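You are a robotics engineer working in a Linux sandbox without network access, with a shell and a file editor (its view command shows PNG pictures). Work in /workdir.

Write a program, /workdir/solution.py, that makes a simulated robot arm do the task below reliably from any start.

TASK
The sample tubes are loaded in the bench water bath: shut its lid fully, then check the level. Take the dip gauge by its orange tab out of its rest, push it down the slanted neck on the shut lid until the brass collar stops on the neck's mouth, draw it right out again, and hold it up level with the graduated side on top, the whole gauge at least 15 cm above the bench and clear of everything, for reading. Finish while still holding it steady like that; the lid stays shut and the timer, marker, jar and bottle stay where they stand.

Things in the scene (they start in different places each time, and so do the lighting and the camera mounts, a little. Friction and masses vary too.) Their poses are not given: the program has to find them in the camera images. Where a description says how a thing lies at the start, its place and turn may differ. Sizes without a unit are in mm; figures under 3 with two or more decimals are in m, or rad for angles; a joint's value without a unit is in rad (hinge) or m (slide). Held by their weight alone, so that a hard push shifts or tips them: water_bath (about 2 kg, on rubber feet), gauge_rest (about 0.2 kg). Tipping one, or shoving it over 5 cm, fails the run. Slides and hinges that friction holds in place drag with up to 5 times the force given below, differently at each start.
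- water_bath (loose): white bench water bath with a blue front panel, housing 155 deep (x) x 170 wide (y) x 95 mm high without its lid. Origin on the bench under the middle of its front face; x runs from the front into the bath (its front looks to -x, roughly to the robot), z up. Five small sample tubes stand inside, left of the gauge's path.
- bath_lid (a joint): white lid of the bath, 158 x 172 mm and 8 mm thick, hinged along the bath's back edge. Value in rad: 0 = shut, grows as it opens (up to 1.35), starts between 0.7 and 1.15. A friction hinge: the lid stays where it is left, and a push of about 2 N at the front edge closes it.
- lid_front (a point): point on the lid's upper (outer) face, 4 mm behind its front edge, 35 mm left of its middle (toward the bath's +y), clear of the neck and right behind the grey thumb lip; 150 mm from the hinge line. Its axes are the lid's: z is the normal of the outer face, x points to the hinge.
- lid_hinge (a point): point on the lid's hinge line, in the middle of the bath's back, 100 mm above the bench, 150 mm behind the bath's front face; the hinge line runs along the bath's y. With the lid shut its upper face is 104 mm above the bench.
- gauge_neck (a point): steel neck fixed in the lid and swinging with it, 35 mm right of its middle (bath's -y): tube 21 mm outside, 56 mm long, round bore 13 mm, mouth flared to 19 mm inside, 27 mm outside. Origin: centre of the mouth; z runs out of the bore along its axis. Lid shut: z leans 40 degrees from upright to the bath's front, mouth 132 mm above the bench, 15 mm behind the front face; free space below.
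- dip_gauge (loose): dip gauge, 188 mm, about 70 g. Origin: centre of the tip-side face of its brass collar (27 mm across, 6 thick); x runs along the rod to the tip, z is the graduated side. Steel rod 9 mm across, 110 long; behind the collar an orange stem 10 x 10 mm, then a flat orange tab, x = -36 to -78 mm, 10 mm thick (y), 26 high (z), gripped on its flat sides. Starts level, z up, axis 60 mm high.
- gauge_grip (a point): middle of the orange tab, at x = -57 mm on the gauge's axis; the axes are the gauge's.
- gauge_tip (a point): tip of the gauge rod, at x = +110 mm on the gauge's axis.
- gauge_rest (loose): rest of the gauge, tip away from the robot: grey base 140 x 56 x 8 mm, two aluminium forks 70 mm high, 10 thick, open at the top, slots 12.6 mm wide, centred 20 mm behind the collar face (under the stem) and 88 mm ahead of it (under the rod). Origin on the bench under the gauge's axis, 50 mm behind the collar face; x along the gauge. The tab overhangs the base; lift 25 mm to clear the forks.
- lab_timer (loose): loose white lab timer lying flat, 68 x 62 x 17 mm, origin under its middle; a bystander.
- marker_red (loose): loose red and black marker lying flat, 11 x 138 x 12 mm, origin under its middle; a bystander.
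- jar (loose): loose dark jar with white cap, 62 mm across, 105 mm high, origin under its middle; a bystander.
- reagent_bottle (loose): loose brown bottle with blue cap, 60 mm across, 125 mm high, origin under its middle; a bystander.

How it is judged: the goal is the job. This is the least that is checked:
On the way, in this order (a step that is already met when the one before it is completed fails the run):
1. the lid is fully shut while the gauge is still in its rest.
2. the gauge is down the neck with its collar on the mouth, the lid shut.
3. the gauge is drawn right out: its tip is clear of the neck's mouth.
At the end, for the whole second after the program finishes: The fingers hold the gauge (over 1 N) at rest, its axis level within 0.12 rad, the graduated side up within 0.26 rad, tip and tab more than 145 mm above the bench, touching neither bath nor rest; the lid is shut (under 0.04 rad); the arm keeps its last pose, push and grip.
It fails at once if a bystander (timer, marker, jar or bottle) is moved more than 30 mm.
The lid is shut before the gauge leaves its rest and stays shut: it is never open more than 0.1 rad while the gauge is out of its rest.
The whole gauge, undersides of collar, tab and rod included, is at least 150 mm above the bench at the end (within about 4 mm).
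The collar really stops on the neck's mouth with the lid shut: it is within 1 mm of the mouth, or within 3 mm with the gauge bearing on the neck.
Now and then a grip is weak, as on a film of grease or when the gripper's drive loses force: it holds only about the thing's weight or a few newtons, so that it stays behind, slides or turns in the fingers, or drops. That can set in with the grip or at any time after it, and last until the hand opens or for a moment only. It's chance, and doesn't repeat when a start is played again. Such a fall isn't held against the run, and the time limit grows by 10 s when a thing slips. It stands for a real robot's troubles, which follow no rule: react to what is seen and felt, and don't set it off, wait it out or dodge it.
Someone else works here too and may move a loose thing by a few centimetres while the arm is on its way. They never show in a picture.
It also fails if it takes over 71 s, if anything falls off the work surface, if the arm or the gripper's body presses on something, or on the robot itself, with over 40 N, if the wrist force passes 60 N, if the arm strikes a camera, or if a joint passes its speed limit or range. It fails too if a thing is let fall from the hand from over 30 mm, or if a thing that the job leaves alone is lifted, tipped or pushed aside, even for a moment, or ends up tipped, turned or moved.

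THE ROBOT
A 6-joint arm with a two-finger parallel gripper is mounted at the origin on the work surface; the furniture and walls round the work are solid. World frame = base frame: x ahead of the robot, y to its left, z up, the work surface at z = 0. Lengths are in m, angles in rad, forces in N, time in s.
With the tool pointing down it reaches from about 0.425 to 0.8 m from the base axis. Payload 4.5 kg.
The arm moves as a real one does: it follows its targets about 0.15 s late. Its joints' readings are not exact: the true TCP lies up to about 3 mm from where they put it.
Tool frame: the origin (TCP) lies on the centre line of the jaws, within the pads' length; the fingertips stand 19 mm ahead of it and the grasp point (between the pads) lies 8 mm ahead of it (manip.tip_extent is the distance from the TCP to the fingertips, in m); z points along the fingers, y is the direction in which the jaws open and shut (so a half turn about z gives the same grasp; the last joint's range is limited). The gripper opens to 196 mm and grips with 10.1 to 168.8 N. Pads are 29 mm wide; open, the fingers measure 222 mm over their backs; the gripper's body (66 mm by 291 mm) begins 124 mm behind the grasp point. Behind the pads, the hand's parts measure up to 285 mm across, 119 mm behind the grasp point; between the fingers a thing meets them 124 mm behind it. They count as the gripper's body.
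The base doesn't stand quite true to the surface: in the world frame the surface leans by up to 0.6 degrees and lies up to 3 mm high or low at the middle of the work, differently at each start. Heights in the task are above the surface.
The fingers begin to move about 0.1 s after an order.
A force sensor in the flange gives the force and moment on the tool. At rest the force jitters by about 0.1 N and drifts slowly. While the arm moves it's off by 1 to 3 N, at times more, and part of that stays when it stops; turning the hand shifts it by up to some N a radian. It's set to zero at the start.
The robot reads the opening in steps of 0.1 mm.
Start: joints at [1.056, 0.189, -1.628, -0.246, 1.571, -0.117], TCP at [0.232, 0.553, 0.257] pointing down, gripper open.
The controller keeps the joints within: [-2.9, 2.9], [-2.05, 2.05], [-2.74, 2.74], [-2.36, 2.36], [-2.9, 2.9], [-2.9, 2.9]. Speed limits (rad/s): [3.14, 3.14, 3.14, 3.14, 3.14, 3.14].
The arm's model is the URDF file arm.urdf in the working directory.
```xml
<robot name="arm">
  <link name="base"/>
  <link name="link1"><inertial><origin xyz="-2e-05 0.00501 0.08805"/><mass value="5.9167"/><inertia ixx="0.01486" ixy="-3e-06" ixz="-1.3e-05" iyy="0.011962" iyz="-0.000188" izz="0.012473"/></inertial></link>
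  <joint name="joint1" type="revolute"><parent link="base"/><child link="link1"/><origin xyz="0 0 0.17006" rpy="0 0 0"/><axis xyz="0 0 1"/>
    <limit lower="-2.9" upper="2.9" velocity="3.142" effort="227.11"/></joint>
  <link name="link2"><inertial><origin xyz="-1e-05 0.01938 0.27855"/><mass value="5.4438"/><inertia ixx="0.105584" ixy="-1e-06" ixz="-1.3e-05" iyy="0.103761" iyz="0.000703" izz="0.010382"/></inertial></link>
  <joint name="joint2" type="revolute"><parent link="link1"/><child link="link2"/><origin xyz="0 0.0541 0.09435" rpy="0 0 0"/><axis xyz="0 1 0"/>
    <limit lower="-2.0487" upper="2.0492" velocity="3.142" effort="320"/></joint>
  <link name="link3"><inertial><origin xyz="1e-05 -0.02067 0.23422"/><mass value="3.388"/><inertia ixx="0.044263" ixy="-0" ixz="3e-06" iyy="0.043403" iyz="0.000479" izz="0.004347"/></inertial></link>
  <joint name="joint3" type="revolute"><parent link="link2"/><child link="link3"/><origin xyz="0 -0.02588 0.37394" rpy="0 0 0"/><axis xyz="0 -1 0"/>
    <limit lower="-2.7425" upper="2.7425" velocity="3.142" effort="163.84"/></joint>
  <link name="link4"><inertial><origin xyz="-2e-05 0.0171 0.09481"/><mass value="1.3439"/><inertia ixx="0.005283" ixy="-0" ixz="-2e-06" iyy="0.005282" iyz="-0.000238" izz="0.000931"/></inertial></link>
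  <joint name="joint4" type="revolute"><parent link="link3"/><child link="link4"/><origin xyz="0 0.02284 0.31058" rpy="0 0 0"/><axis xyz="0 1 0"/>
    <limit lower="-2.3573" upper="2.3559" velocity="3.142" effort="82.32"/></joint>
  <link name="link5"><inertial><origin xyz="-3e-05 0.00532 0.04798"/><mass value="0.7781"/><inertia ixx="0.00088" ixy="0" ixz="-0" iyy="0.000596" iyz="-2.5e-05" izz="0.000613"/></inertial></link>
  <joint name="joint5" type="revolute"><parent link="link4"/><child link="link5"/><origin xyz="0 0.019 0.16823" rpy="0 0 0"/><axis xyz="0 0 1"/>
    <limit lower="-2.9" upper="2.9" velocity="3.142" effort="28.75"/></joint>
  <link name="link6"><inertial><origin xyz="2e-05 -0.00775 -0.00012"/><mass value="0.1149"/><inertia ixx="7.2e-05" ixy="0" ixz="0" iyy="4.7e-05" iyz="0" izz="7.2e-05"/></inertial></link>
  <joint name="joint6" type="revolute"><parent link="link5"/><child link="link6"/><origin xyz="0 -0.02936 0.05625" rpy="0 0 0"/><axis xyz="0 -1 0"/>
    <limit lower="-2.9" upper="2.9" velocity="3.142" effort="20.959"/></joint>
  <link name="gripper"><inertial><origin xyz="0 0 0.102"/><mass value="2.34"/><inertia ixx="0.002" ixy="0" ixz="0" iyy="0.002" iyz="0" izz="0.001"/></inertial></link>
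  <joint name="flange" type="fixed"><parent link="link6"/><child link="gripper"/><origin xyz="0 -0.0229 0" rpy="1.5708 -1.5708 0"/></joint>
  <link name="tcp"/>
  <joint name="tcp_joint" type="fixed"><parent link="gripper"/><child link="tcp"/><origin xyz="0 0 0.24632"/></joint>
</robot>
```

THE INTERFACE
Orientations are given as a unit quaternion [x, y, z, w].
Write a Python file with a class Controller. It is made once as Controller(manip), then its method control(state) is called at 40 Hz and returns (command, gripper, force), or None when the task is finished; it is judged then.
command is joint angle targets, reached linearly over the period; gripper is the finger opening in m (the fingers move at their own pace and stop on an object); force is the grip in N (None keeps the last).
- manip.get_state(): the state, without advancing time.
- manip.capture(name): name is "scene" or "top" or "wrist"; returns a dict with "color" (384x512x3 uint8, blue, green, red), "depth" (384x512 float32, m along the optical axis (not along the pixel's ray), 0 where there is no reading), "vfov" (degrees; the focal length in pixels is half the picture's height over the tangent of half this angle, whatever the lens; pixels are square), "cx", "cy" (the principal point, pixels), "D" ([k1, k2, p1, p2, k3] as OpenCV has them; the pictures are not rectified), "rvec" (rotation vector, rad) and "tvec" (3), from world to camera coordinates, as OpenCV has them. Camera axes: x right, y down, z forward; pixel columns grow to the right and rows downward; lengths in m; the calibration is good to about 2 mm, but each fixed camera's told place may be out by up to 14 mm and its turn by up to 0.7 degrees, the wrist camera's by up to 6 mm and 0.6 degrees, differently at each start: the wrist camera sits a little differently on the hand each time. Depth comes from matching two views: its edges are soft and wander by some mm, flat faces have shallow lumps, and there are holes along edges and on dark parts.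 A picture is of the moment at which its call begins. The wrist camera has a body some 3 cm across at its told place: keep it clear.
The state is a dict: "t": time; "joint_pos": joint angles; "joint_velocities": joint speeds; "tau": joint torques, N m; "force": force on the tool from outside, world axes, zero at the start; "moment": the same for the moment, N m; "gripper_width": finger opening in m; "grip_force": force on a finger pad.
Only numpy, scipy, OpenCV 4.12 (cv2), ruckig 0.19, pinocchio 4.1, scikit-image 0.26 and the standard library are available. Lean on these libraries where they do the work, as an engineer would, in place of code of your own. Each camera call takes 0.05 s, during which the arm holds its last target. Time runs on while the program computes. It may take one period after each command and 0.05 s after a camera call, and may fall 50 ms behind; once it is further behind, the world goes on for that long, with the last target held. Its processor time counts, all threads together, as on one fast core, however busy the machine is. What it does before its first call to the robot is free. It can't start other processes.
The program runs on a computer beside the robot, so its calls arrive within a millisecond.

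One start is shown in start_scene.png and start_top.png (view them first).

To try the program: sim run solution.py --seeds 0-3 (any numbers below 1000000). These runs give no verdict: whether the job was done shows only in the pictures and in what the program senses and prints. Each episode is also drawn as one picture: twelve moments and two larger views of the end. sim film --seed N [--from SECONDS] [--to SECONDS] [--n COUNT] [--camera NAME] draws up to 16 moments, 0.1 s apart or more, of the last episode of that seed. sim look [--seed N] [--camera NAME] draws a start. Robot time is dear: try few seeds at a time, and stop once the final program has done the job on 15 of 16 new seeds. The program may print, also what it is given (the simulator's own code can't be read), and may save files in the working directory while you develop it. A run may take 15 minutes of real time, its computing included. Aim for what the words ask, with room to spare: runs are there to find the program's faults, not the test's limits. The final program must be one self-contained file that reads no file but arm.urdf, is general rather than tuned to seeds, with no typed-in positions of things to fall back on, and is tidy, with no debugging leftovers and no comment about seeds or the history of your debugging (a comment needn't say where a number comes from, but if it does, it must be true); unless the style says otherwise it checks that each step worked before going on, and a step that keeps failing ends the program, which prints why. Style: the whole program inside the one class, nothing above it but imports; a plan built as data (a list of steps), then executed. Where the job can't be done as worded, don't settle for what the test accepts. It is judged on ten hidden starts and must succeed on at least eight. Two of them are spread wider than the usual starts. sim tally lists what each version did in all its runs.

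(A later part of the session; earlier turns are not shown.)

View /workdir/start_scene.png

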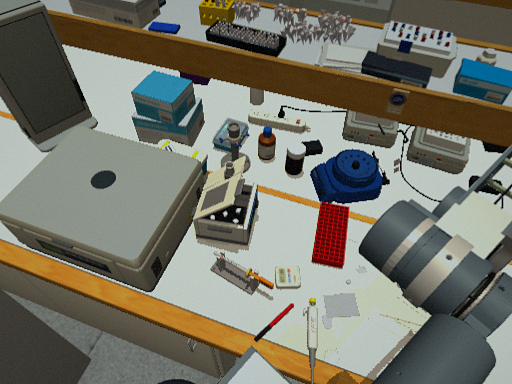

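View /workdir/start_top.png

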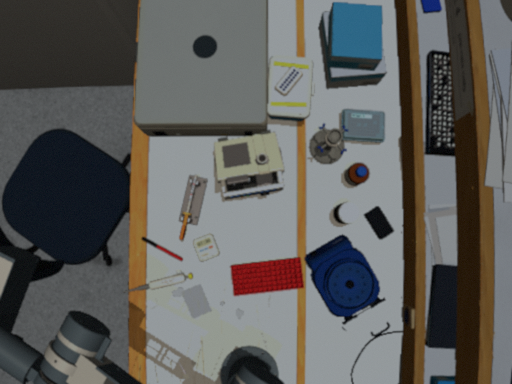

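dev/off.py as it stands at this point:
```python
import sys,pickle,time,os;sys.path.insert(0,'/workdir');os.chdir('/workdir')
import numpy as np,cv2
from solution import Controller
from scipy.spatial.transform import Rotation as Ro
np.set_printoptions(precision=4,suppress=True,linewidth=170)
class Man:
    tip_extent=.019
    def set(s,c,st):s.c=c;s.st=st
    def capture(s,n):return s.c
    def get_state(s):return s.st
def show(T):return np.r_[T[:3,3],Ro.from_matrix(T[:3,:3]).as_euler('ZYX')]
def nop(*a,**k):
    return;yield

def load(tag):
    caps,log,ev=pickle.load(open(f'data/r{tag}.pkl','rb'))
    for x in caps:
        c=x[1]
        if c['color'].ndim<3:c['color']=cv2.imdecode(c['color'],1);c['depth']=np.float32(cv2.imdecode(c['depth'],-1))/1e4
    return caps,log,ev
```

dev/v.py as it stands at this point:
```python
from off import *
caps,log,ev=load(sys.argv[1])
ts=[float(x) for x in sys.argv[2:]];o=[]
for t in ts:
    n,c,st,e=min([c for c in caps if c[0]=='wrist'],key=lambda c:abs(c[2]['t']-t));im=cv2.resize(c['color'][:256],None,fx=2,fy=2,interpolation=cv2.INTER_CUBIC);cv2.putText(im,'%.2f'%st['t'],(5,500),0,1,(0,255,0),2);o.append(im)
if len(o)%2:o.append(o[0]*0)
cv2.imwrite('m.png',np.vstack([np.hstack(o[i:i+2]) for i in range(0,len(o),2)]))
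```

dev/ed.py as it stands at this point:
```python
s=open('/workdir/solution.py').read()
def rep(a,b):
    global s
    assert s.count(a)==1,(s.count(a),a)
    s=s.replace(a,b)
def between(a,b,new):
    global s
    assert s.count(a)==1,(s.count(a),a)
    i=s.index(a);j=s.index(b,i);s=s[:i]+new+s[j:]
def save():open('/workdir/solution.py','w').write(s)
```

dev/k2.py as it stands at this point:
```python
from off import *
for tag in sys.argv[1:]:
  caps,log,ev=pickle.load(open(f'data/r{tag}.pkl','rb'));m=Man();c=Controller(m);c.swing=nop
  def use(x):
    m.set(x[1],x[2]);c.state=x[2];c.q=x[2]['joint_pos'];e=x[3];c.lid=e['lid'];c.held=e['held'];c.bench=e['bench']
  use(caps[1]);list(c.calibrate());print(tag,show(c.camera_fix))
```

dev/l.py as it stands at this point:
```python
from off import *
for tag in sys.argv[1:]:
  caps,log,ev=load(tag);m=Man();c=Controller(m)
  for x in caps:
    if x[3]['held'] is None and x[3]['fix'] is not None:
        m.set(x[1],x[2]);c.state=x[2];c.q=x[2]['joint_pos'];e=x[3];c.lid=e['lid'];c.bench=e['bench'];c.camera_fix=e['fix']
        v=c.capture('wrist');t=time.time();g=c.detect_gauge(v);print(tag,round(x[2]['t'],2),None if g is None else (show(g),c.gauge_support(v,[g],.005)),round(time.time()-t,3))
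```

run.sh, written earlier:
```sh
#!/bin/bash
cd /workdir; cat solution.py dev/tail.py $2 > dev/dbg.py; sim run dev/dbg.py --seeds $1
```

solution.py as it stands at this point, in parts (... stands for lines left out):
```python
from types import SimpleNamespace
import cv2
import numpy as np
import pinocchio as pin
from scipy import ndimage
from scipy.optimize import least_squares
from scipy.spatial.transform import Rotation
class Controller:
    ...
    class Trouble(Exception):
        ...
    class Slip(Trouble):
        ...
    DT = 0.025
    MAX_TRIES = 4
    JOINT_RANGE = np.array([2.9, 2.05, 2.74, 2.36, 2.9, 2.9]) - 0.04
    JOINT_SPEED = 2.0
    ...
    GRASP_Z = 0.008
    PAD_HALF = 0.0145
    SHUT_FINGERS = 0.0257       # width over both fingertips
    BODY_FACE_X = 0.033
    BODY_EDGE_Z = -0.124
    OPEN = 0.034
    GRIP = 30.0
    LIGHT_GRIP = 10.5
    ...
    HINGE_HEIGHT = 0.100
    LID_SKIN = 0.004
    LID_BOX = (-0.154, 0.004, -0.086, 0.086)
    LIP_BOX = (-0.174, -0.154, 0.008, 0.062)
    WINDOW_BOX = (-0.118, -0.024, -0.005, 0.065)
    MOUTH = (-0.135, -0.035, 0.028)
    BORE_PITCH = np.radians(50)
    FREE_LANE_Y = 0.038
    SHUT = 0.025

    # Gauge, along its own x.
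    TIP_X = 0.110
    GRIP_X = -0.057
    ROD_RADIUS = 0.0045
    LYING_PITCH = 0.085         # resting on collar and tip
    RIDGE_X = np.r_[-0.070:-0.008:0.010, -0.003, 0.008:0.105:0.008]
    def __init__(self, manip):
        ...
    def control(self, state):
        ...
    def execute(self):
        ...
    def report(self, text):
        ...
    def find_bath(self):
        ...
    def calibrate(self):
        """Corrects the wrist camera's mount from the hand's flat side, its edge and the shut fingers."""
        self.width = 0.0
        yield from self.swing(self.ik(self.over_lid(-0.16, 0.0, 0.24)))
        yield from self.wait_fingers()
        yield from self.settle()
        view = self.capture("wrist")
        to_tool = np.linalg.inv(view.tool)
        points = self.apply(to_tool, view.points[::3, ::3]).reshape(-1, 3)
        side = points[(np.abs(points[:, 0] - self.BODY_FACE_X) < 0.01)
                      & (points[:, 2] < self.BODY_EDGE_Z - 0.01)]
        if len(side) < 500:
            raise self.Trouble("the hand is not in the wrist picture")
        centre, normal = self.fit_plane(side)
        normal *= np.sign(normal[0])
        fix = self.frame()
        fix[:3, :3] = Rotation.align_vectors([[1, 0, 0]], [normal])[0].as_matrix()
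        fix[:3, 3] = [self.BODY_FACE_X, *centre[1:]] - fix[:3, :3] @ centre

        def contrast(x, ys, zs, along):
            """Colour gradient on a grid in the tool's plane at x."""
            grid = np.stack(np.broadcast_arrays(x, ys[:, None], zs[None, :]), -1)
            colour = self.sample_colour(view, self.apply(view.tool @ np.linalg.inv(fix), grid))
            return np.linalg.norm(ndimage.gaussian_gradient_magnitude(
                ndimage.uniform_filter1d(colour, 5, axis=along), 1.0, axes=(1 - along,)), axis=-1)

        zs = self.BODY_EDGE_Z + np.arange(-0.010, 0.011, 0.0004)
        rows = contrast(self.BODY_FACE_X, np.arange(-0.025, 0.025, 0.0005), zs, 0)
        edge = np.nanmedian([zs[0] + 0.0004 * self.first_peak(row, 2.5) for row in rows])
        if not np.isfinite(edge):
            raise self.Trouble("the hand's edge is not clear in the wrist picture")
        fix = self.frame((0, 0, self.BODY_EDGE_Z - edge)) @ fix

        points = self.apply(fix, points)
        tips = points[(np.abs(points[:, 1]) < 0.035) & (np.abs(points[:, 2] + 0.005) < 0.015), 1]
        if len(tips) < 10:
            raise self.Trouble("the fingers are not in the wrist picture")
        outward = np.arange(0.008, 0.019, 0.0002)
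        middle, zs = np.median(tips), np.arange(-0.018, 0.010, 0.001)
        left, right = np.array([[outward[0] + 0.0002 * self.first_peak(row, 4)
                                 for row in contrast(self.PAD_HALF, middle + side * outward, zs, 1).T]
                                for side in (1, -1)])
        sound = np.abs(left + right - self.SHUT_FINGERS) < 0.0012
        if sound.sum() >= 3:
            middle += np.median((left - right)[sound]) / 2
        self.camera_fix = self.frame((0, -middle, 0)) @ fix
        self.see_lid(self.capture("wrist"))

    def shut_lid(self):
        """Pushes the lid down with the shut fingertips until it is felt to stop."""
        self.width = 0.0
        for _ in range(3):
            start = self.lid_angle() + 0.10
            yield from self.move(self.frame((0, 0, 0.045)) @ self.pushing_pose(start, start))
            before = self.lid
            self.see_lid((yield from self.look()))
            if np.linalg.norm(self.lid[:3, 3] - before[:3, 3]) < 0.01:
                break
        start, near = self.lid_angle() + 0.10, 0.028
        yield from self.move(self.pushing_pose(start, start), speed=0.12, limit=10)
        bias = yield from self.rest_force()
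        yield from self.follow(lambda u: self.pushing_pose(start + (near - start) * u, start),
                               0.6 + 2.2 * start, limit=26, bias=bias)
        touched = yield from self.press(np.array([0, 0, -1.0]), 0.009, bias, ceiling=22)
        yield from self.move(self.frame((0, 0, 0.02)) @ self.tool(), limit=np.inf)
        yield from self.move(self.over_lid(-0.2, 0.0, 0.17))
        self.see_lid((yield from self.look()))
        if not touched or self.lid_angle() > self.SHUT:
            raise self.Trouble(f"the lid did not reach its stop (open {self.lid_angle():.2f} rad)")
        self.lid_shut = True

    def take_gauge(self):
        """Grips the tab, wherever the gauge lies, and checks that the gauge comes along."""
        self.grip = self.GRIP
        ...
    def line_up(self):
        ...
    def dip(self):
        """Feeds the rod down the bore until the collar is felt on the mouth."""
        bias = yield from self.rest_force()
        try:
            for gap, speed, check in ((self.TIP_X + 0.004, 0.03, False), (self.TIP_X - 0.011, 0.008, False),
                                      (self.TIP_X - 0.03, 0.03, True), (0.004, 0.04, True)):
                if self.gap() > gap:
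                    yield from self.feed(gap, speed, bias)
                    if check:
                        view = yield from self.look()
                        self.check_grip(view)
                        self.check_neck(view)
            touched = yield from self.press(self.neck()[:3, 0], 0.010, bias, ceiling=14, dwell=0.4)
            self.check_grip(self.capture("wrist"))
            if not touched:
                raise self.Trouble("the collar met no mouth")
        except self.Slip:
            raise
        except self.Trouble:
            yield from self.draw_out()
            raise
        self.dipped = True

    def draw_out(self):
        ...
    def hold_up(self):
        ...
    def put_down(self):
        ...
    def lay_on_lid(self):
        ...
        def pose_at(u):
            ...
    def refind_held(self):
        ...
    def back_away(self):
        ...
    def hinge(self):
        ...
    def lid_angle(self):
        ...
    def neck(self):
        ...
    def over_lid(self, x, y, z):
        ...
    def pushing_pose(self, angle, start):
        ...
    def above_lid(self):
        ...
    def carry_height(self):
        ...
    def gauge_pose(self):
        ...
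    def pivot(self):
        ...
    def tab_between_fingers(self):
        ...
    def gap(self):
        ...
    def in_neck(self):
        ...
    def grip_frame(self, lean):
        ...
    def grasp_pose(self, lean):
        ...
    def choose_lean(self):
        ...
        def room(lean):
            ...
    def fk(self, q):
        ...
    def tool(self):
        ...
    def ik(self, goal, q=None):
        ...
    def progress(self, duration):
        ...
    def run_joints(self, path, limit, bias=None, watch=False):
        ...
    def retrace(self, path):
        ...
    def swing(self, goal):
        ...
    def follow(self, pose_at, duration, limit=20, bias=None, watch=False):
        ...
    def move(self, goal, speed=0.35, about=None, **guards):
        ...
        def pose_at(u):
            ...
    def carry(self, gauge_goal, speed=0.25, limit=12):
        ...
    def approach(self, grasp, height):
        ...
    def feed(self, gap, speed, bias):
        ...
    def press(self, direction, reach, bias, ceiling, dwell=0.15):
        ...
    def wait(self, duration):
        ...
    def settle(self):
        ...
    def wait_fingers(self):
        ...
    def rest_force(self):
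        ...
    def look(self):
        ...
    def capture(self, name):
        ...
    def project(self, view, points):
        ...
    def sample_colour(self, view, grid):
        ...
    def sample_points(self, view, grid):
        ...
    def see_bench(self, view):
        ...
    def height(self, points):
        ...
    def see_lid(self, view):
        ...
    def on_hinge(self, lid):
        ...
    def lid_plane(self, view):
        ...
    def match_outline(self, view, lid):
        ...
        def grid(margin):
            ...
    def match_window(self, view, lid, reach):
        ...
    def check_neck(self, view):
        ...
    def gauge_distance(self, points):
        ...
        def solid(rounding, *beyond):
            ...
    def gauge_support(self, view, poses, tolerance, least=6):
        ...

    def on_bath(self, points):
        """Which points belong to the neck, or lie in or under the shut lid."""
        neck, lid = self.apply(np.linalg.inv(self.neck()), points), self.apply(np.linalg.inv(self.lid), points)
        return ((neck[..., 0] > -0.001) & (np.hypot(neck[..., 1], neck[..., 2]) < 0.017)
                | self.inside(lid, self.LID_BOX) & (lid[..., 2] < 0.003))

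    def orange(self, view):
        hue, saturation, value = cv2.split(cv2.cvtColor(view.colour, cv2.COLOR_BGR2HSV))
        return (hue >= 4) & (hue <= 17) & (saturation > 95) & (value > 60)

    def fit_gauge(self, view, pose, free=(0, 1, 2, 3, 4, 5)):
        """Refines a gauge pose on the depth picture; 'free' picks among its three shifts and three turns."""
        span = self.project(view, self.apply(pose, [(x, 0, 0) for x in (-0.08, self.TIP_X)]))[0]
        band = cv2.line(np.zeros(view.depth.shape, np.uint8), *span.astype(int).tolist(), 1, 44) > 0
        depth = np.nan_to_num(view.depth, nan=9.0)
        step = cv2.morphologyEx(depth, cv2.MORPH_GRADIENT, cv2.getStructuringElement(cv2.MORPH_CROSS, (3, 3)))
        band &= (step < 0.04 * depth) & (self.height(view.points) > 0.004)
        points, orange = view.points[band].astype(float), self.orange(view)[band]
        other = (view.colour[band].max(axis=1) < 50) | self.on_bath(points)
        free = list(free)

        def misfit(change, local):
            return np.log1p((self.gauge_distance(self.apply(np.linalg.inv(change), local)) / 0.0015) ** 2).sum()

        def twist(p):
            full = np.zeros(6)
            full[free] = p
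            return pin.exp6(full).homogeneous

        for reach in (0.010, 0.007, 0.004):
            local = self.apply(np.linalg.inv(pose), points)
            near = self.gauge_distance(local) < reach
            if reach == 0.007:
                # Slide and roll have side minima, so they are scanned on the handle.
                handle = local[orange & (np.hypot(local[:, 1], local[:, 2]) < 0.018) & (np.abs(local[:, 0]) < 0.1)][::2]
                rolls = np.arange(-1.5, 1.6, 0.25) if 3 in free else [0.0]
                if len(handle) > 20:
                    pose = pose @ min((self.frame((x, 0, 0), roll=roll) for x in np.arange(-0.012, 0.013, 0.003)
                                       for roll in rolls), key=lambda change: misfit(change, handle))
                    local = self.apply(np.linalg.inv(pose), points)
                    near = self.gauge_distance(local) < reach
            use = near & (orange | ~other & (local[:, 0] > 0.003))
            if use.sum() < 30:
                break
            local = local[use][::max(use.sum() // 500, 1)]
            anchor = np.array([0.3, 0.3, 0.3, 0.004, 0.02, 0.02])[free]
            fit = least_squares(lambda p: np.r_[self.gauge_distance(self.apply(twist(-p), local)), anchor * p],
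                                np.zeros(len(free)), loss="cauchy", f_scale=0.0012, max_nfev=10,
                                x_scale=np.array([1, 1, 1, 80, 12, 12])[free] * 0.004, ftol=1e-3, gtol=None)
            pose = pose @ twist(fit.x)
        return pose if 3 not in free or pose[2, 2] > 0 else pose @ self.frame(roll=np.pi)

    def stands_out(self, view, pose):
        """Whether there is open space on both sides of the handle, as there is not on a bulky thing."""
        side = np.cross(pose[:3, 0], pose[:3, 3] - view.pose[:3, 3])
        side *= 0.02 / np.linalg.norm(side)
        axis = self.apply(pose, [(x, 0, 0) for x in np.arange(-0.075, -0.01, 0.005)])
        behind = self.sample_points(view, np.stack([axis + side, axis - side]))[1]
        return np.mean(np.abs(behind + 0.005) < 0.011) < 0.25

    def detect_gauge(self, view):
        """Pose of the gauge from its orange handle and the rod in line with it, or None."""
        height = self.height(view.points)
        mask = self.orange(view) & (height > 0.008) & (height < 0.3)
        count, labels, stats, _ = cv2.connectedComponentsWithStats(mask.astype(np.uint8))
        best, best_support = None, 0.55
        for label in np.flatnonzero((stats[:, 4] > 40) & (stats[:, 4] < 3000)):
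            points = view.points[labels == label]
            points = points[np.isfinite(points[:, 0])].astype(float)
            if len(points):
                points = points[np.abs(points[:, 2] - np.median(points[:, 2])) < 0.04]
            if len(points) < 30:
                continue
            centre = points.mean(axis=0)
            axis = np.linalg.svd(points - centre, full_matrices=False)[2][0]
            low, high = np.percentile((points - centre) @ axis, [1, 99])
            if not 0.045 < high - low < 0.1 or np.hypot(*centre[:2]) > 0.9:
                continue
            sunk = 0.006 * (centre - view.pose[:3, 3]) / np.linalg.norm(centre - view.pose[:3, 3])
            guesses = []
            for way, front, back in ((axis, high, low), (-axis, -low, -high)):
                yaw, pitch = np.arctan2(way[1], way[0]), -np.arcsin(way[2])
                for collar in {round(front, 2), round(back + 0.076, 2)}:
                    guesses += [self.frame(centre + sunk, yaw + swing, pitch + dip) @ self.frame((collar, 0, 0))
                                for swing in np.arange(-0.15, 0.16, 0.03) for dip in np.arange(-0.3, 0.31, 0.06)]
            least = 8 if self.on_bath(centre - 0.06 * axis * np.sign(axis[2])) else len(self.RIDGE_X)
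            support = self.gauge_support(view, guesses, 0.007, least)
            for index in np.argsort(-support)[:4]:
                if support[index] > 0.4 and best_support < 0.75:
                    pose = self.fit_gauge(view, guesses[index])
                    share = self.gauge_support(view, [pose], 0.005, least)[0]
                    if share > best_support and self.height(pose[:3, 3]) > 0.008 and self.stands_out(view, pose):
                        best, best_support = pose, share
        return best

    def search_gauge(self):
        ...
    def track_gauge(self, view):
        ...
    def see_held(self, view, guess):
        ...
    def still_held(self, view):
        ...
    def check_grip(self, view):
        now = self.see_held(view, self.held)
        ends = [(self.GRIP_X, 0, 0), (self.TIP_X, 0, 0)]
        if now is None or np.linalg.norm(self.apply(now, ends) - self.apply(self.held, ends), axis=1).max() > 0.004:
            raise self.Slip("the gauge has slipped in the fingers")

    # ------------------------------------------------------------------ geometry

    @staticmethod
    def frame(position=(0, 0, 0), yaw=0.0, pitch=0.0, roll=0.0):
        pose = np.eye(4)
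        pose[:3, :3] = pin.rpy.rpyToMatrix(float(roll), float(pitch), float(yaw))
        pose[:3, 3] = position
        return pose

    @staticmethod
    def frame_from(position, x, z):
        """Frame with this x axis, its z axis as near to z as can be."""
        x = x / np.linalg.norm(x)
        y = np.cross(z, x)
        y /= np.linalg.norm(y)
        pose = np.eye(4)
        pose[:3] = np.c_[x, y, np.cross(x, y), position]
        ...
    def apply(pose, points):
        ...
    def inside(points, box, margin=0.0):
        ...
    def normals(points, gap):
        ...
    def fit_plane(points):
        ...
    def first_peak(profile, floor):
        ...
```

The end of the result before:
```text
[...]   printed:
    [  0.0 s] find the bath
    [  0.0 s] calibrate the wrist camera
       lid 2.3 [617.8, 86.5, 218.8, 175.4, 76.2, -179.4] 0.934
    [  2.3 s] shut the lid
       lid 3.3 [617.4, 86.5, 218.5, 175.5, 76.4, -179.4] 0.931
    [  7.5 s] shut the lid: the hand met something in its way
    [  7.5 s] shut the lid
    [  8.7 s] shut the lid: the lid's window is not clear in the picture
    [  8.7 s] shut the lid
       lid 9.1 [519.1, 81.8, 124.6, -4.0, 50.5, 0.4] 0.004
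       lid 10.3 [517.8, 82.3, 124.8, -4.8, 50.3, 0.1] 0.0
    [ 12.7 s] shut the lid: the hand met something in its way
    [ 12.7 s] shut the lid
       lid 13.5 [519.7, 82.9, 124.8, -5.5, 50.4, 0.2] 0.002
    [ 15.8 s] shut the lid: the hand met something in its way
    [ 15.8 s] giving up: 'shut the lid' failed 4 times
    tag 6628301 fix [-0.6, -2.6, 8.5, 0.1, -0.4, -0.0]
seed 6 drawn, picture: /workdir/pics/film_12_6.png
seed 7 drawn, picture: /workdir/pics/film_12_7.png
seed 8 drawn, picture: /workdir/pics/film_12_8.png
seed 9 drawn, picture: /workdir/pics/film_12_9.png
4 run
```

```bash
cd /workdir; cat > dev/j.py <<'E'
from off import *
o=[]
for tag in sys.argv[1:]:
    caps,log,ev=load(tag);x=caps[1];im=x[1]['color'];m=Man();c=Controller(m);m.set(x[1],x[2]);v=c.capture('wrist');Q=c.apply(np.linalg.inv(v.tool),v.points)
    o.append(cv2.resize(np.clip(im[190:270,130:400]*2.,0,255).astype('u1'),None,fx=4,fy=4))
    print(tag)
    for u in(215,260,305):
        print(im[222:262,u-4:u+4].mean((1,2)).round().astype(int));print(np.nan_to_num(np.nanmedian(Q[222:262,u-4:u+4,2],1)*1000).round().astype(int))
cv2.imwrite('m2.png',np.vstack(o))
E
python3 -W ignore dev/j.py 6628301 6320257 2294942 | cut -c1-220; python3 dev/v.py 8011879 9.6 9.8
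```

View /workdir/m2.png

View /workdir/m.png

```text
6628301
[166 167 166 165 165 165 165 165 165 161 119  78  65  64  63  62  62  72  72  73  72  71  71  70  71  77  71  69  68  67  68  67  66  66  65  64  64  63  64  63]
[ 340  340  340  340  341  340  340  341  339  313    0    0 -104 -108 -110 -111 -113 -117 -125 -128 -129 -131 -131 -132 -132 -134 -135 -136 -136 -137 -138 -139 -139
 -140 -141 -141 -142 -143 -144 -144]
[65 64 64 62 61 62 59 58 58 59 58 58 56 56 53 54 54 66 67 67 67 66 66 66 66 73 66 65 63 62 63 63 61 62 63 63 60 61 61 60]
[ -53  -55  -57  -59  -60  -61  -64  -64  -66  -69  -76  -96 -106 -108 -110 -111 -113 -117 -124 -127 -129 -130 -131 -131 -132 -134 -134 -134 -135 -137 -138 -138 -138
 -140 -140 -141 -142 -143 -144 -144]
[157 157 162 164 166 165 166 163 163 157 112  72  62  59  59  58  57  64  69  69  69  68  68  67  67  66  66  67  65  65  64  64  65  63  61  64  62  62  61  61]
[ 324  326  329  335  339  339  340  340  339  326  175  -21  -93 -107 -109 -110 -111 -114 -121 -127 -129 -130 -131 -132 -133 -134 -135 -134 -136 -137 -138 -138 -139
 -139 -140 -141 -142 -142 -144 -144]
6320257
[150 151 151 152 151 152 152 152 153 150 149 150 134  69  33  26  25  27  30  48  46  46  44  46  46  43  46  48  46  47  46  45  47  46  45  45  46  45  46  45]
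[ 335  333  335  335  335  335  334  336  336  335  703    0    0 -102 -107 -109 -110 -111 -114 -118 -124 -127 -128 -130 -130 -132 -133 -133 -134 -135 -135 -137 -137
 -138 -139 -140 -140 -141 -142 -143]
[28 26 26 27 28 27 28 27 28 27 27 26 29 26 26 23 28 27 27 35 47 47 44 46 46 45 45 46 45 45 45 46 46 45 45 46 45 45 45 46]
[ -48  -51  -52  -55  -56  -58  -60  -62  -64  -66  -68  -70  -84 -102 -108 -109 -110 -112    0 -121 -126 -127 -128 -130 -131 -131 -133 -133 -135 -135 -136 -137 -137
 -138 -139 -140 -141 -141 -142 -143]
[226 227 229 229 228 228 228 228 228 228 227 227 221 122  48  29  26  29  29  36  50  46  46  45  45  45  45  46  46  46  46  45  45  46  45  45  47  45  45  46]
[ 335  334  334  335  334  334  335  334  334  334  328    0    0  -85 -106 -108 -110 -111 -113 -117 -124 -128 -129 -130 -130 -132 -133 -134 -135 -135 -136 -137 -138
 -138 -139 -140 -140 -141 -142 -142]
2294942
[191 191 192 191 190 191 191 191 189 185 180 172 154 109  54  34  25  29  28  32  56  55  55  56  54  54  54  53  57  68  58  56  55  56  54  56  56  55  56  56]
[ 330  330  329  331  330  330  330  330  330  330  330  321    0    0  -99 -109 -111 -112 -113 -116 -121 -128 -131 -132 -133 -134 -134 -135 -136 -137 -137 -138 -139
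 -139 -140 -141 -141 -142 -143 -144]
[27 28 29 27 31 27 29 30 27 30 28 29 28 27 29 29 30 30 30 36 51 54 55 54 56 54 55 55 55 55 56 55 55 56 54 54 56 55 56 54]
[ -50  -53  -54  -57  -59  -60  -62  -64  -66  -67  -69  -71  -79  -94 -106 -110 -111 -112 -114 -115 -118 -125 -130 -131 -132 -133 -134 -135 -136 -137 -138 -139 -140
 -141 -141 -142 -142 -143 -144 -144]
[192 184 162 146 152 167 177 175 169 158 147 135 118  58  30  28  29  28  29  37  51  55  53  56  53  55  55  55  54  54  55  57  56  54  54  55  54  54  55  56]
[ 332  331  328  323  319  317  316  316  315  315  313  299    0    0 -101 -109 -111 -112 -114 -119 -126 -129 -130 -132 -132 -134 -135 -136 -136 -137 -138 -139 -140
 -140 -141 -142 -142 -143 -144 -145]
```

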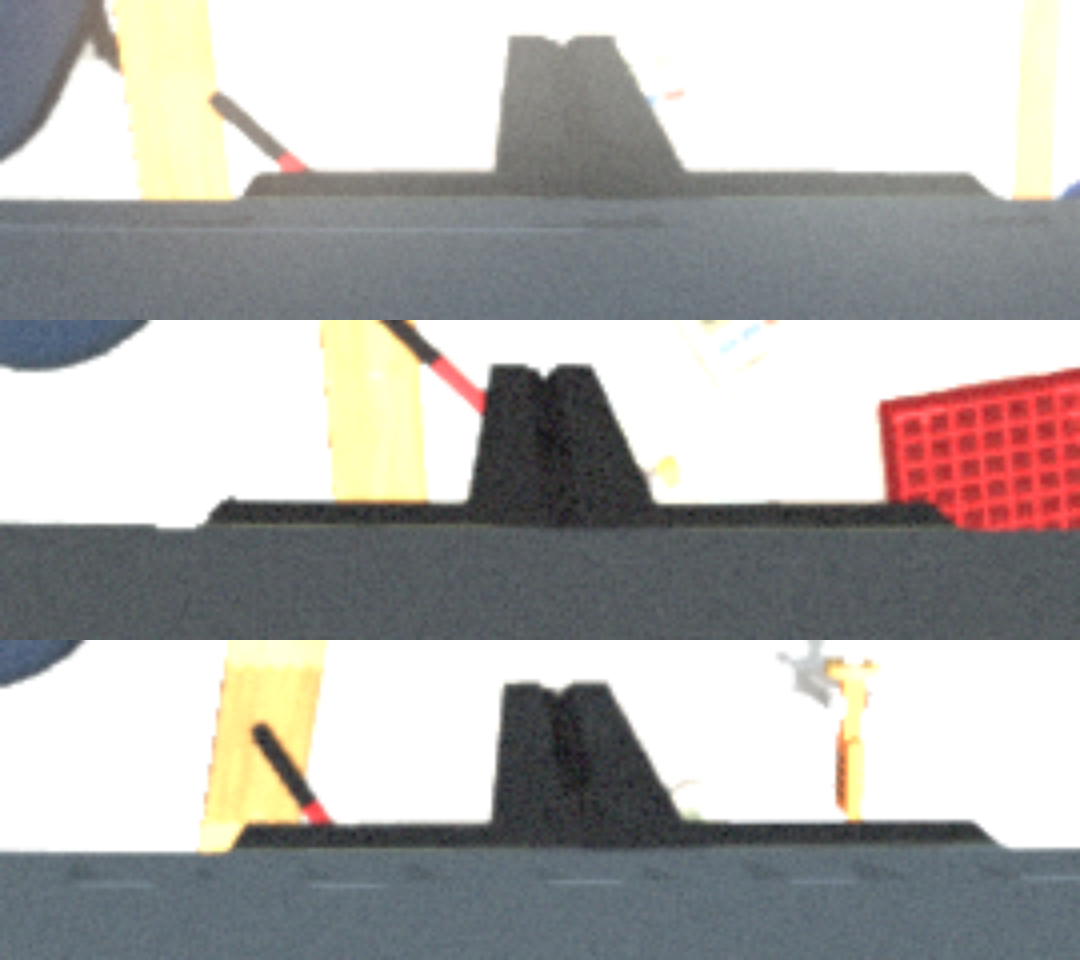

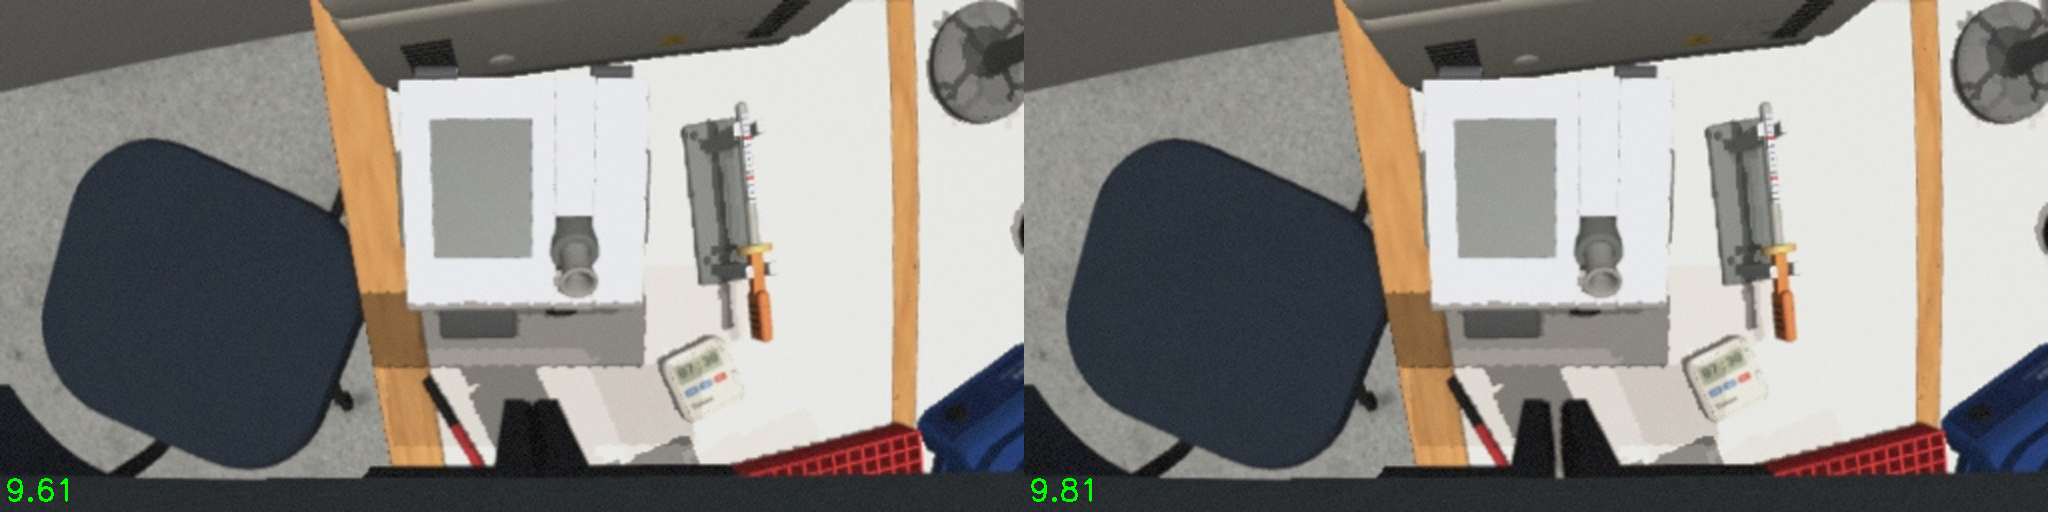

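```bash
cd /workdir/dev; python3 - <<'E'
from ed import *
between("        def contrast(x, ys","        points = self.apply(fix, points)",'''        def plane(x, ys, zs):
            """World points of a grid in the tool's plane at x."""
            grid = np.stack(np.broadcast_arrays(x, ys[:, None], zs[None, :]), -1)
            return self.apply(view.tool @ np.linalg.inv(fix), grid)

        # The side ends roughly where the depth leaves its plane, and exactly where the picture darkens.
        zs = self.BODY_EDGE_Z + np.arange(-0.014, 0.016, 0.0002)
        grid = plane(self.BODY_FACE_X, np.arange(-0.03, 0.03, 0.0005), zs)
        on_side = np.abs(self.sample_points(view, grid)[1]) < 0.003
        rough = zs[0] + 0.0002 * np.median(on_side.sum(axis=1))
        shade = self.sample_colour(view, grid).mean(axis=(0, 2))
        slope = ndimage.gaussian_filter1d(shade, 3, order=1)
        edge = zs[np.where(np.abs(zs - rough) < 0.0035, slope, np.inf).argmin()]
        fix = self.frame((0, 0, self.BODY_EDGE_Z - edge)) @ fix

''')
between("        left, right = np.array([[outward","        sound =",'''        shades = [self.sample_colour(view, plane(self.PAD_HALF, middle + side * outward, zs)).mean(axis=-1)
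                  for side in (1, -1)]
        slopes = ndimage.gaussian_filter1d(np.array(shades), 2, axis=1, order=1)
        left, right = outward[0] + 0.0002 * np.apply_along_axis(self.first_peak, 1, slopes, 2.0)
''')
rep("start, near = self.lid_angle() + 0.10, 0.028","start, near = self.lid_angle() + 0.10, 0.036")
between("        yield from self.follow(lambda u: self.pushing_pose","        self.lid_shut = True",'''        try:
            yield from self.follow(lambda u: self.pushing_pose(start + (near - start) * u, start),
                                   0.6 + 2.2 * start, limit=24, bias=bias)
            yield from self.press(np.array([0, 0, -1.0]), 0.012, bias, ceiling=20)
        except self.Trouble as trouble:
            self.report(f"push cut short: {trouble}")
        yield from self.move(self.frame((0, 0, 0.02)) @ self.tool(), limit=np.inf)
        yield from self.move(self.frame((0, 0, max(self.hinge()[2, 3] + 0.06 - self.tool()[2, 3], 0))) @ self.tool())
        yield from self.move(self.over_lid(-0.2, 0.0, 0.17))
        self.see_lid((yield from self.look()))
        if self.lid_angle() > self.SHUT:
            raise self.Trouble(f"the lid is still open by {self.lid_angle():.2f} rad")
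''')
rep("        yield from self.move(self.frame((0, 0, max(self.hinge()[2, 3] + 0.06 - self.tool()[2, 3], 0))) @ self.tool())\n","")
rep("SHUT = 0.025","SHUT = 0.015")
rep("(0.004, 0.04, True)","(0.005, 0.04, True)")
rep("self.neck()[:3, 0], 0.010,","self.neck()[:3, 0], 0.012,")
save()
E
cd ..; cat > dev/k2.py <<'E'
from off import *
for tag in sys.argv[1:]:
  caps,log,ev=load(tag);m=Man();c=Controller(m);c.swing=nop
  x=caps[1];m.set(x[1],x[2]);c.state=x[2];c.q=x[2]['joint_pos'];e=x[3];c.lid=e['lid']
  list(c.calibrate());print(tag,show(c.camera_fix)*1000,show(caps[3][3]['fix'])*1000)
E
python3 dev/k2.py $(ls data | grep ^r | tr -dc '0-9\n'); sed -i 's/if x\[3\]\[.held.\] is None and x\[3\]\[.fix.\] is not None:/if x[3]["held"] is None and x[3]["fix"] is not None and x[2]["t"]<11:/' dev/l.py; python3 dev/l.py 8011879 6320257 2294942
```

```text
2294942 [ 0.5066 -1.5239  4.0512  3.7619  1.5706  0.003 ] [ 0.4703 -1.4527  3.9617  3.7469  1.1634  0.0022]
6207914 [-1.5636  0.0402 -3.9567  6.6379  1.2508  0.0042] [-1.5636 -0.0118 -3.8634  6.6379  1.2508  0.0042]
6250527 [ 4.3914 -1.2127 -2.2188 -3.5618 -0.657   0.0012] [ 4.3914 -1.2548 -0.7152 -3.5618 -0.657   0.0012]
6320257 [ 1.3778  1.6906  1.444  -4.3152  1.3847 -0.003 ] [ 1.3519  1.6918  1.7887 -4.3532  1.0342 -0.0023]
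6628301 [-0.6051 -2.5529  1.1726  1.3616 -6.8839 -0.0047] [-0.628  -2.6222  8.4549  1.3659 -7.2201 -0.0049]
7040580 [-4.808  -1.2464 -1.2858 -3.792  -2.28    0.0043] [-4.808  -1.154  -1.0106 -3.792  -2.28    0.0043]
8011879 [0.4715 1.4702 1.9452 6.9472 4.4209 0.0154] [0.4342 1.4593 1.8265 6.9374 4.0023 0.0139]
8011879 1.91 (array([ 0.7949,  0.3363,  0.0671, -2.6799, -1.0784,  0.    ]), array([0.8405])) 0.095
8011879 2.96 None 0.017
8011879 9.61 (array([ 0.7   ,  0.2899,  0.0902,  3.1229, -1.4327,  0.7937]), array([0.8212])) 0.12
8011879 9.81 (array([ 0.5322,  0.0219,  0.0617,  0.0263, -0.013 ,  0.0806]), array([0.947])) 0.127
8011879 10.01 (array([ 0.6984,  0.291 ,  0.0881, -2.3475, -1.4029,  0.0858]), array([0.8885])) 0.109
6320257 1.95 (array([ 0.5852, -0.0287,  0.0628, -0.3107, -0.0014, -0.0174]), array([0.9043])) 0.185
6320257 3.0 (array([ 0.5857, -0.028 ,  0.0622, -0.3166, -0.0021,  0.0558]), array([0.8799])) 0.115
6320257 10.3 (array([ 0.5838, -0.0301,  0.0632, -0.3461, -0.0134,  0.0027]), array([0.946])) 0.284
6320257 10.69 (array([ 0.584 , -0.0301,  0.0628, -0.3475, -0.0134,  0.0309]), array([0.9559])) 0.27
2294942 2.2 (array([ 0.5035,  0.0506,  0.0615,  0.2198, -0.0008,  0.0608]), array([0.9506])) 0.087
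2294942 3.25 None 0.006
2294942 10.06 (array([0.5028, 0.0494, 0.0621, 0.2252, 0.0014, 0.0419]), array([0.9595])) 0.099
2294942 10.43 (array([ 0.5033,  0.0496,  0.0622,  0.2112, -0.0018,  0.1415]), array([0.941])) 0.135
```

```bash
cd /workdir/dev; python3 - <<'E'
from ed import *
rep("            least = 8 if self.on_bath(centre - 0.06 * axis * np.sign(axis[2])) else len(self.RIDGE_X)\n",'''            over_bore = np.linalg.norm(self.apply(np.linalg.inv(self.neck()), centre)[1:]) < 0.025
            least = 7 if over_bore else len(self.RIDGE_X)
''')
rep('''        """Whether there is open space on both sides of the handle, as there is not on a bulky thing."""
        side = np.cross(pose[:3, 0], pose[:3, 3] - view.pose[:3, 3])
        side *= 0.02 / np.linalg.norm(side)
        axis = self.apply(pose, [(x, 0, 0) for x in np.arange(-0.075, -0.01, 0.005)])
''','''        """Whether the handle is seen side-on, orange along its length and with open space on both sides."""
        ray = pose[:3, 3] - view.pose[:3, 3]
        side = np.cross(pose[:3, 0], ray / np.linalg.norm(ray))
        axis = self.apply(pose, [(x, 0, 0) for x in np.arange(-0.075, -0.01, 0.005)])
        colours = self.sample_colour(view, axis[None]).astype(np.uint8)
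        if np.linalg.norm(side) < 0.55 or self.orange(colours).mean() < 0.5:
            return False
        side *= 0.02 / np.linalg.norm(side)
''')
rep('''    def orange(self, view):
        hue, saturation, value = cv2.split(cv2.cvtColor(view.colour, cv2.COLOR_BGR2HSV))''','''    @staticmethod
    def orange(picture):
        hue, saturation, value = cv2.split(cv2.cvtColor(picture, cv2.COLOR_BGR2HSV))''')
rep("self.orange(view)[band]","self.orange(view.colour)[band]")
rep("self.orange(view) &","self.orange(view.colour) &")
rep("not 0.045 < high - low < 0.1 or","not 0.045 < high - low < 0.1 or abs(axis[2]) > 0.95 or")
rep("best_support < 0.75:","share < 0.8:")
rep("            for index in np.argsort(-support)[:4]:","            share = 0\n            for index in np.argsort(-support)[:3]:")
save()
E
cd ..; python3 dev/l.py 8011879 6320257 2294942 7040580; python3 -W ignore dev/j.py 6250527
```

```text
8011879 1.91 (array([ 0.5339,  0.0216,  0.0613,  0.0318, -0.0133,  0.1284]), array([0.9288])) 0.462
8011879 2.96 None 0.016
8011879 9.61 (array([ 0.5317,  0.022 ,  0.0618,  0.0344, -0.0098,  0.0504]), array([0.9319])) 0.295
8011879 9.81 (array([ 0.5322,  0.0219,  0.0617,  0.0263, -0.013 ,  0.0806]), array([0.947])) 0.113
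8011879 10.01 (array([ 0.5319,  0.022 ,  0.0618,  0.0233, -0.0115,  0.0922]), array([0.9484])) 0.185
6320257 1.95 (array([ 0.5852, -0.0287,  0.0628, -0.3107, -0.0014, -0.0174]), array([0.9043])) 0.142
6320257 3.0 (array([ 0.5857, -0.028 ,  0.0622, -0.3166, -0.0021,  0.0558]), array([0.8799])) 0.118
6320257 10.3 (array([ 0.5838, -0.0301,  0.0632, -0.3461, -0.0134,  0.0027]), array([0.946])) 0.255
6320257 10.69 (array([ 0.584 , -0.0301,  0.0628, -0.3475, -0.0134,  0.0309]), array([0.9559])) 0.277
2294942 2.2 (array([ 0.5035,  0.0506,  0.0615,  0.2198, -0.0008,  0.0608]), array([0.9506])) 0.099
2294942 3.25 None 0.007
2294942 10.06 (array([0.5028, 0.0494, 0.0621, 0.2252, 0.0014, 0.0419]), array([0.9595])) 0.101
2294942 10.43 (array([ 0.5033,  0.0496,  0.0622,  0.2112, -0.0018,  0.1415]), array([0.941])) 0.164
7040580 1.82 (array([ 0.5257, -0.0871,  0.0585, -0.4859, -0.0038,  0.0354]), array([0.942])) 0.109
7040580 2.82 None 0.276
7040580 9.54 (array([ 0.5262, -0.0866,  0.0584, -0.4864,  0.0024, -0.0316]), array([0.8496])) 0.178
7040580 9.74 (array([ 0.5257, -0.0869,  0.0587, -0.4873, -0.0026, -0.0294]), array([0.8356])) 0.099
6250527
[185 183 185 188 188 188 190 190 190 190 189 192 192 192 196 192 129  59  30  29  31  29  35  57  52  50  50  50  51  51  50  50  52  50  49  52  50  50  51  49]
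[ 340  340  342  341  342  341  342  342  341  342  342  342  342  333    0    0  -88 -103 -105 -105 -107 -108 -109 -113 -119 -123 -125 -126 -127 -128 -129 -130 -131
 -132 -133 -133 -134 -135 -136 -137]
[30 29 29 29 27 28 29 28 28 29 28 26 30 31 28 29 30 29 27 28 28 28 30 43 50 50 51 52 52 50 52 50 50 49 50 51 50 51 51 51]
[ -39  -41  -44  -46  -48  -50  -52  -54  -55  -57  -59  -60  -62  -64  -66  -67  -80 -100 -105 -106 -107 -109 -112 -118 -122 -125 -125 -126 -128 -128 -129 -130 -130
 -132 -133 -134 -134 -135 -136 -136]
[232 231 231 232 232 232 232 231 232 232 231 231 230 214 142 131 155  74  30  29  28  30  30  44  54  49  51  51  50  51  49  50  51  51  51  50  51  49  51  51]
[ 342  342  342  342  342  341  342  341  342  341  341  341  341  341  338  318  144  -62 -102 -105 -107 -108 -110 -112 -118 -122 -125 -126 -127 -128 -128 -130 -130
 -131 -132 -133 -134 -135 -135 -137]
```

```bash
cd /workdir; sed 's/^        edge = zs\[np.where.*/&\n        print(round(rough,4),round(edge,4),shade[35:105:3].round(0))/' solution.py > /tmp/solution.py; sed 's#^from off import \*#from off import *\nimport importlib.util as u;sp=u.spec_from_file_location("x","/tmp/solution.py");x=u.module_from_spec(sp);sp.loader.exec_module(x);Controller=x.Controller#' dev/k2.py > dev/k3.py; python3 dev/k3.py  $(ls data | grep ^r | tr -dc '0-9\n')
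```

```text
-0.1292 -0.128 [ 55.  55.  55.  54.  51.  43.  35.  30.  29.  29.  29.  29.  29.  30.  36.  52.  76. 107. 127. 134. 136. 136. 136. 136.]
2294942 [ 0.5066 -1.5239  4.0512  3.7619  1.5706  0.003 ] [ 0.4703 -1.4527  3.9617  3.7469  1.1634  0.0022]
-0.12 -0.12 [58. 58. 59. 59. 59. 60. 61. 60. 59. 59. 59. 59. 59. 59. 59. 59. 59. 58. 55. 52. 49. 48. 48. 49.]
6207914 [-1.5636  0.0402 -3.9567  6.6379  1.2508  0.0042] [-1.5636 -0.0118 -3.8634  6.6379  1.2508  0.0042]
-0.1234 -0.1218 [53. 53. 51. 50. 49. 49. 49. 50. 50. 50. 50. 50. 50. 50. 48. 43. 35. 30. 29. 28. 28. 28. 28. 29.]
6250527 [ 4.3914 -1.2127 -2.2188 -3.5618 -0.657   0.0012] [ 4.3914 -1.2548 -0.7152 -3.5618 -0.657   0.0012]
-0.127 -0.1254 [ 46.  46.  46.  45.  45.  46.  46.  46.  44.  38.  32.  28.  27.  27.  27.  27.  27.  30.  36.  54.  75. 102. 125. 130.]
6320257 [ 1.3778  1.6906  1.444  -4.3152  1.3847 -0.003 ] [ 1.3519  1.6918  1.7887 -4.3532  1.0342 -0.0023]
-0.1272 -0.1254 [ 68.  69.  70.  70.  70.  71.  71.  70.  69.  66.  61.  59.  59.  59.  59.  60.  60.  61.  64.  68.  80.  94. 110. 124.]
6628301 [-0.6051 -2.5529  1.1726  1.3616 -6.8839 -0.0047] [-0.628  -2.6222  8.4549  1.3659 -7.2201 -0.0049]
-0.1241 -0.1228 [41. 41. 41. 41. 41. 41. 41. 41. 41. 41. 41. 40. 39. 35. 32. 28. 26. 26. 26. 31. 39. 57. 77. 99.]
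7040580 [-4.808  -1.2464 -1.2858 -3.792  -2.28    0.0043] [-4.808  -1.154  -1.0106 -3.792  -2.28    0.0043]
-0.1267 -0.1258 [ 44.  44.  44.  44.  44.  44.  44.  42.  39.  33.  29.  26.  25.  25.  25.  25.  26.  28.  40.  55.  79. 105. 118. 124.]
8011879 [0.4715 1.4702 1.9452 6.9472 4.4209 0.0154] [0.4342 1.4593 1.8265 6.9374 4.0023 0.0139]
```

```bash
cd /workdir; cat > dev/inj.sh <<'E'
#!/bin/bash
# seed step delay width duration
cat > /workdir/dev/inj_tail.py <<F
    def inject(s,r):
        t0=[t for t,e in s.ev if e.startswith("$2")]
        if not t0 or getattr(s,'over',0):return r
        t=s.state['t']-t0[0]-$3
        if t<0 or s.held is None and not hasattr(s,'on'):return r
        if not hasattr(s,'on'):s.on=s.state['t'];print('   INJECT',s.on)
        t=s.state['t']-s.on
        if t>$5 or r[1]>.012:s.over=1;print('   INJECT over',s.state['t']);return r
        if int(t*40)%8==0 and t<1.3:print('      w',s.state['gripper_width'],round(s.state['grip_force'],2))
        return r[0],$4,10.1
F
/workdir/dev/run.sh $1 dev/inj_tail.py
E
chmod +x dev/inj.sh; dev/inj.sh 9 "line up" 0.8 0.00995 99
```

```text
seed 9: ran (42.43 s, 0.93 s of it while the program computed)
  peaks (forces smoothed over 0.04 s; joint_speed as a share of its limit): {'wrist_N': 23.55, 'joint_speed': 0.37}; upsets: ['water_bath was moved 22 mm at 5.6 s']
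  printed:
    [  0.0 s] find the bath
    [  0.0 s] calibrate the wrist camera
       lid 2.0 [617.8, 86.5, 226.0, 175.4, 76.2, -179.4] 0.933
    [  2.0 s] shut the lid
       lid 3.0 [617.5, 86.6, 225.7, 175.4, 76.4, -179.4] 0.932
       press True travel 4.6 peak 24.6 end [-16.7  -2.2  17.4]
       lid 10.1 [517.4, 82.4, 131.9, -5.1, 50.2, 0.2] -0.002
    [ 10.1 s] take the gauge
       gauge 11.7 [612.9, -58.7, 59.2, -39.5, 0.2, 13.1] 60.2
       gauge 12.6 [612.9, -59.1, 59.4, -38.9, 0.1, 4.8] 60.3
       gauge 13.3 [612.7, -59.2, 59.3, -38.7, -0.1, 3.6] 60.3
       gauge 14.2 [612.5, -59.2, 59.3, -38.8, -0.1, 3.4] 60.3
       held 14.7 [55.8, 0.0, 17.8, 0.0, -10.1, 180.0] 0.0099 30.0
    [ 16.9 s] line up with the neck
       INJECT 17.675
          w 0.009888 30.0
          w 0.009991 10.1
          w 0.009991 1.86
       held 18.3 [32.5, 0.0, 56.0, 0.0, -53.4, 180.0] 0.0101 5.8
    [ 18.3 s] line up with the neck: the gauge has slipped in the fingers
          w 0.010093999999999999 5.7
          w 0.010093999999999999 5.61
       held 18.5 [29.3, 0.0, 57.4, 0.0, -56.8, 180.0] 0.0101 5.6
          w 0.010093999999999999 5.83
          w 0.010093999999999999 5.73
       held 21.2 [31.9, 0.0, 62.5, -0.0, -57.5, 180.0] 0.01 1.8
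       held 22.6 [29.1, 0.0, 58.2, -0.0, -57.4, 180.0] 0.01 1.8
       held 24.7 [2.8, 0.0, 79.2, 180.0, -74.6, 0.0] 0.01 1.8
       INJECT over 24.7417
    [ 25.4 s] put the gauge down for a new grip: lost sight of the gauge
       held 25.6 [-45.1, 0.0, 109.9, 180.0, 2.1, 0.0] 0.022 0.0
    [ 28.0 s] put the gauge down for a new grip: out of reach: [0.476 0.16  0.325]
       held 28.2 None 0.022 0.0
    [ 29.2 s] take the gauge
       gauge 39.2 [386.2, 167.9, 17.5, 175.7, -3.9, 1.8] 17.8
       gauge 40.3 [386.6, 166.8, 17.7, 175.8, -4.1, -10.7] 18.0
    [ 40.3 s] take the gauge: out of reach: [0.442 0.163 0.067]
    [ 40.3 s] take the gauge
    [ 40.5 s] take the gauge: out of reach: [0.442 0.164 0.082]
    [ 40.5 s] take the gauge
    [ 40.7 s] take the gauge: out of reach: [0.442 0.164 0.082]
    [ 40.7 s] take the gauge
    [ 40.9 s] take the gauge: out of reach: [0.442 0.164 0.082]
    [ 40.9 s] giving up: 'take the gauge' failed 4 times
    tag 1152324 fix [-0.7, -2.5, 1.2, 0.1, -0.4, -0.0]
seed 9 drawn, picture: /workdir/pics/film_13_9.png
1 run
```

```bash
cd /workdir; sim film --seed 9 --from 17.5 --to 29.5 --n 16; python3 dev/v.py 1152324 18.3 21.2 22.6 24.7 25.4 28.2
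```

```text
picture: /workdir/pics/part_1_9.png
```

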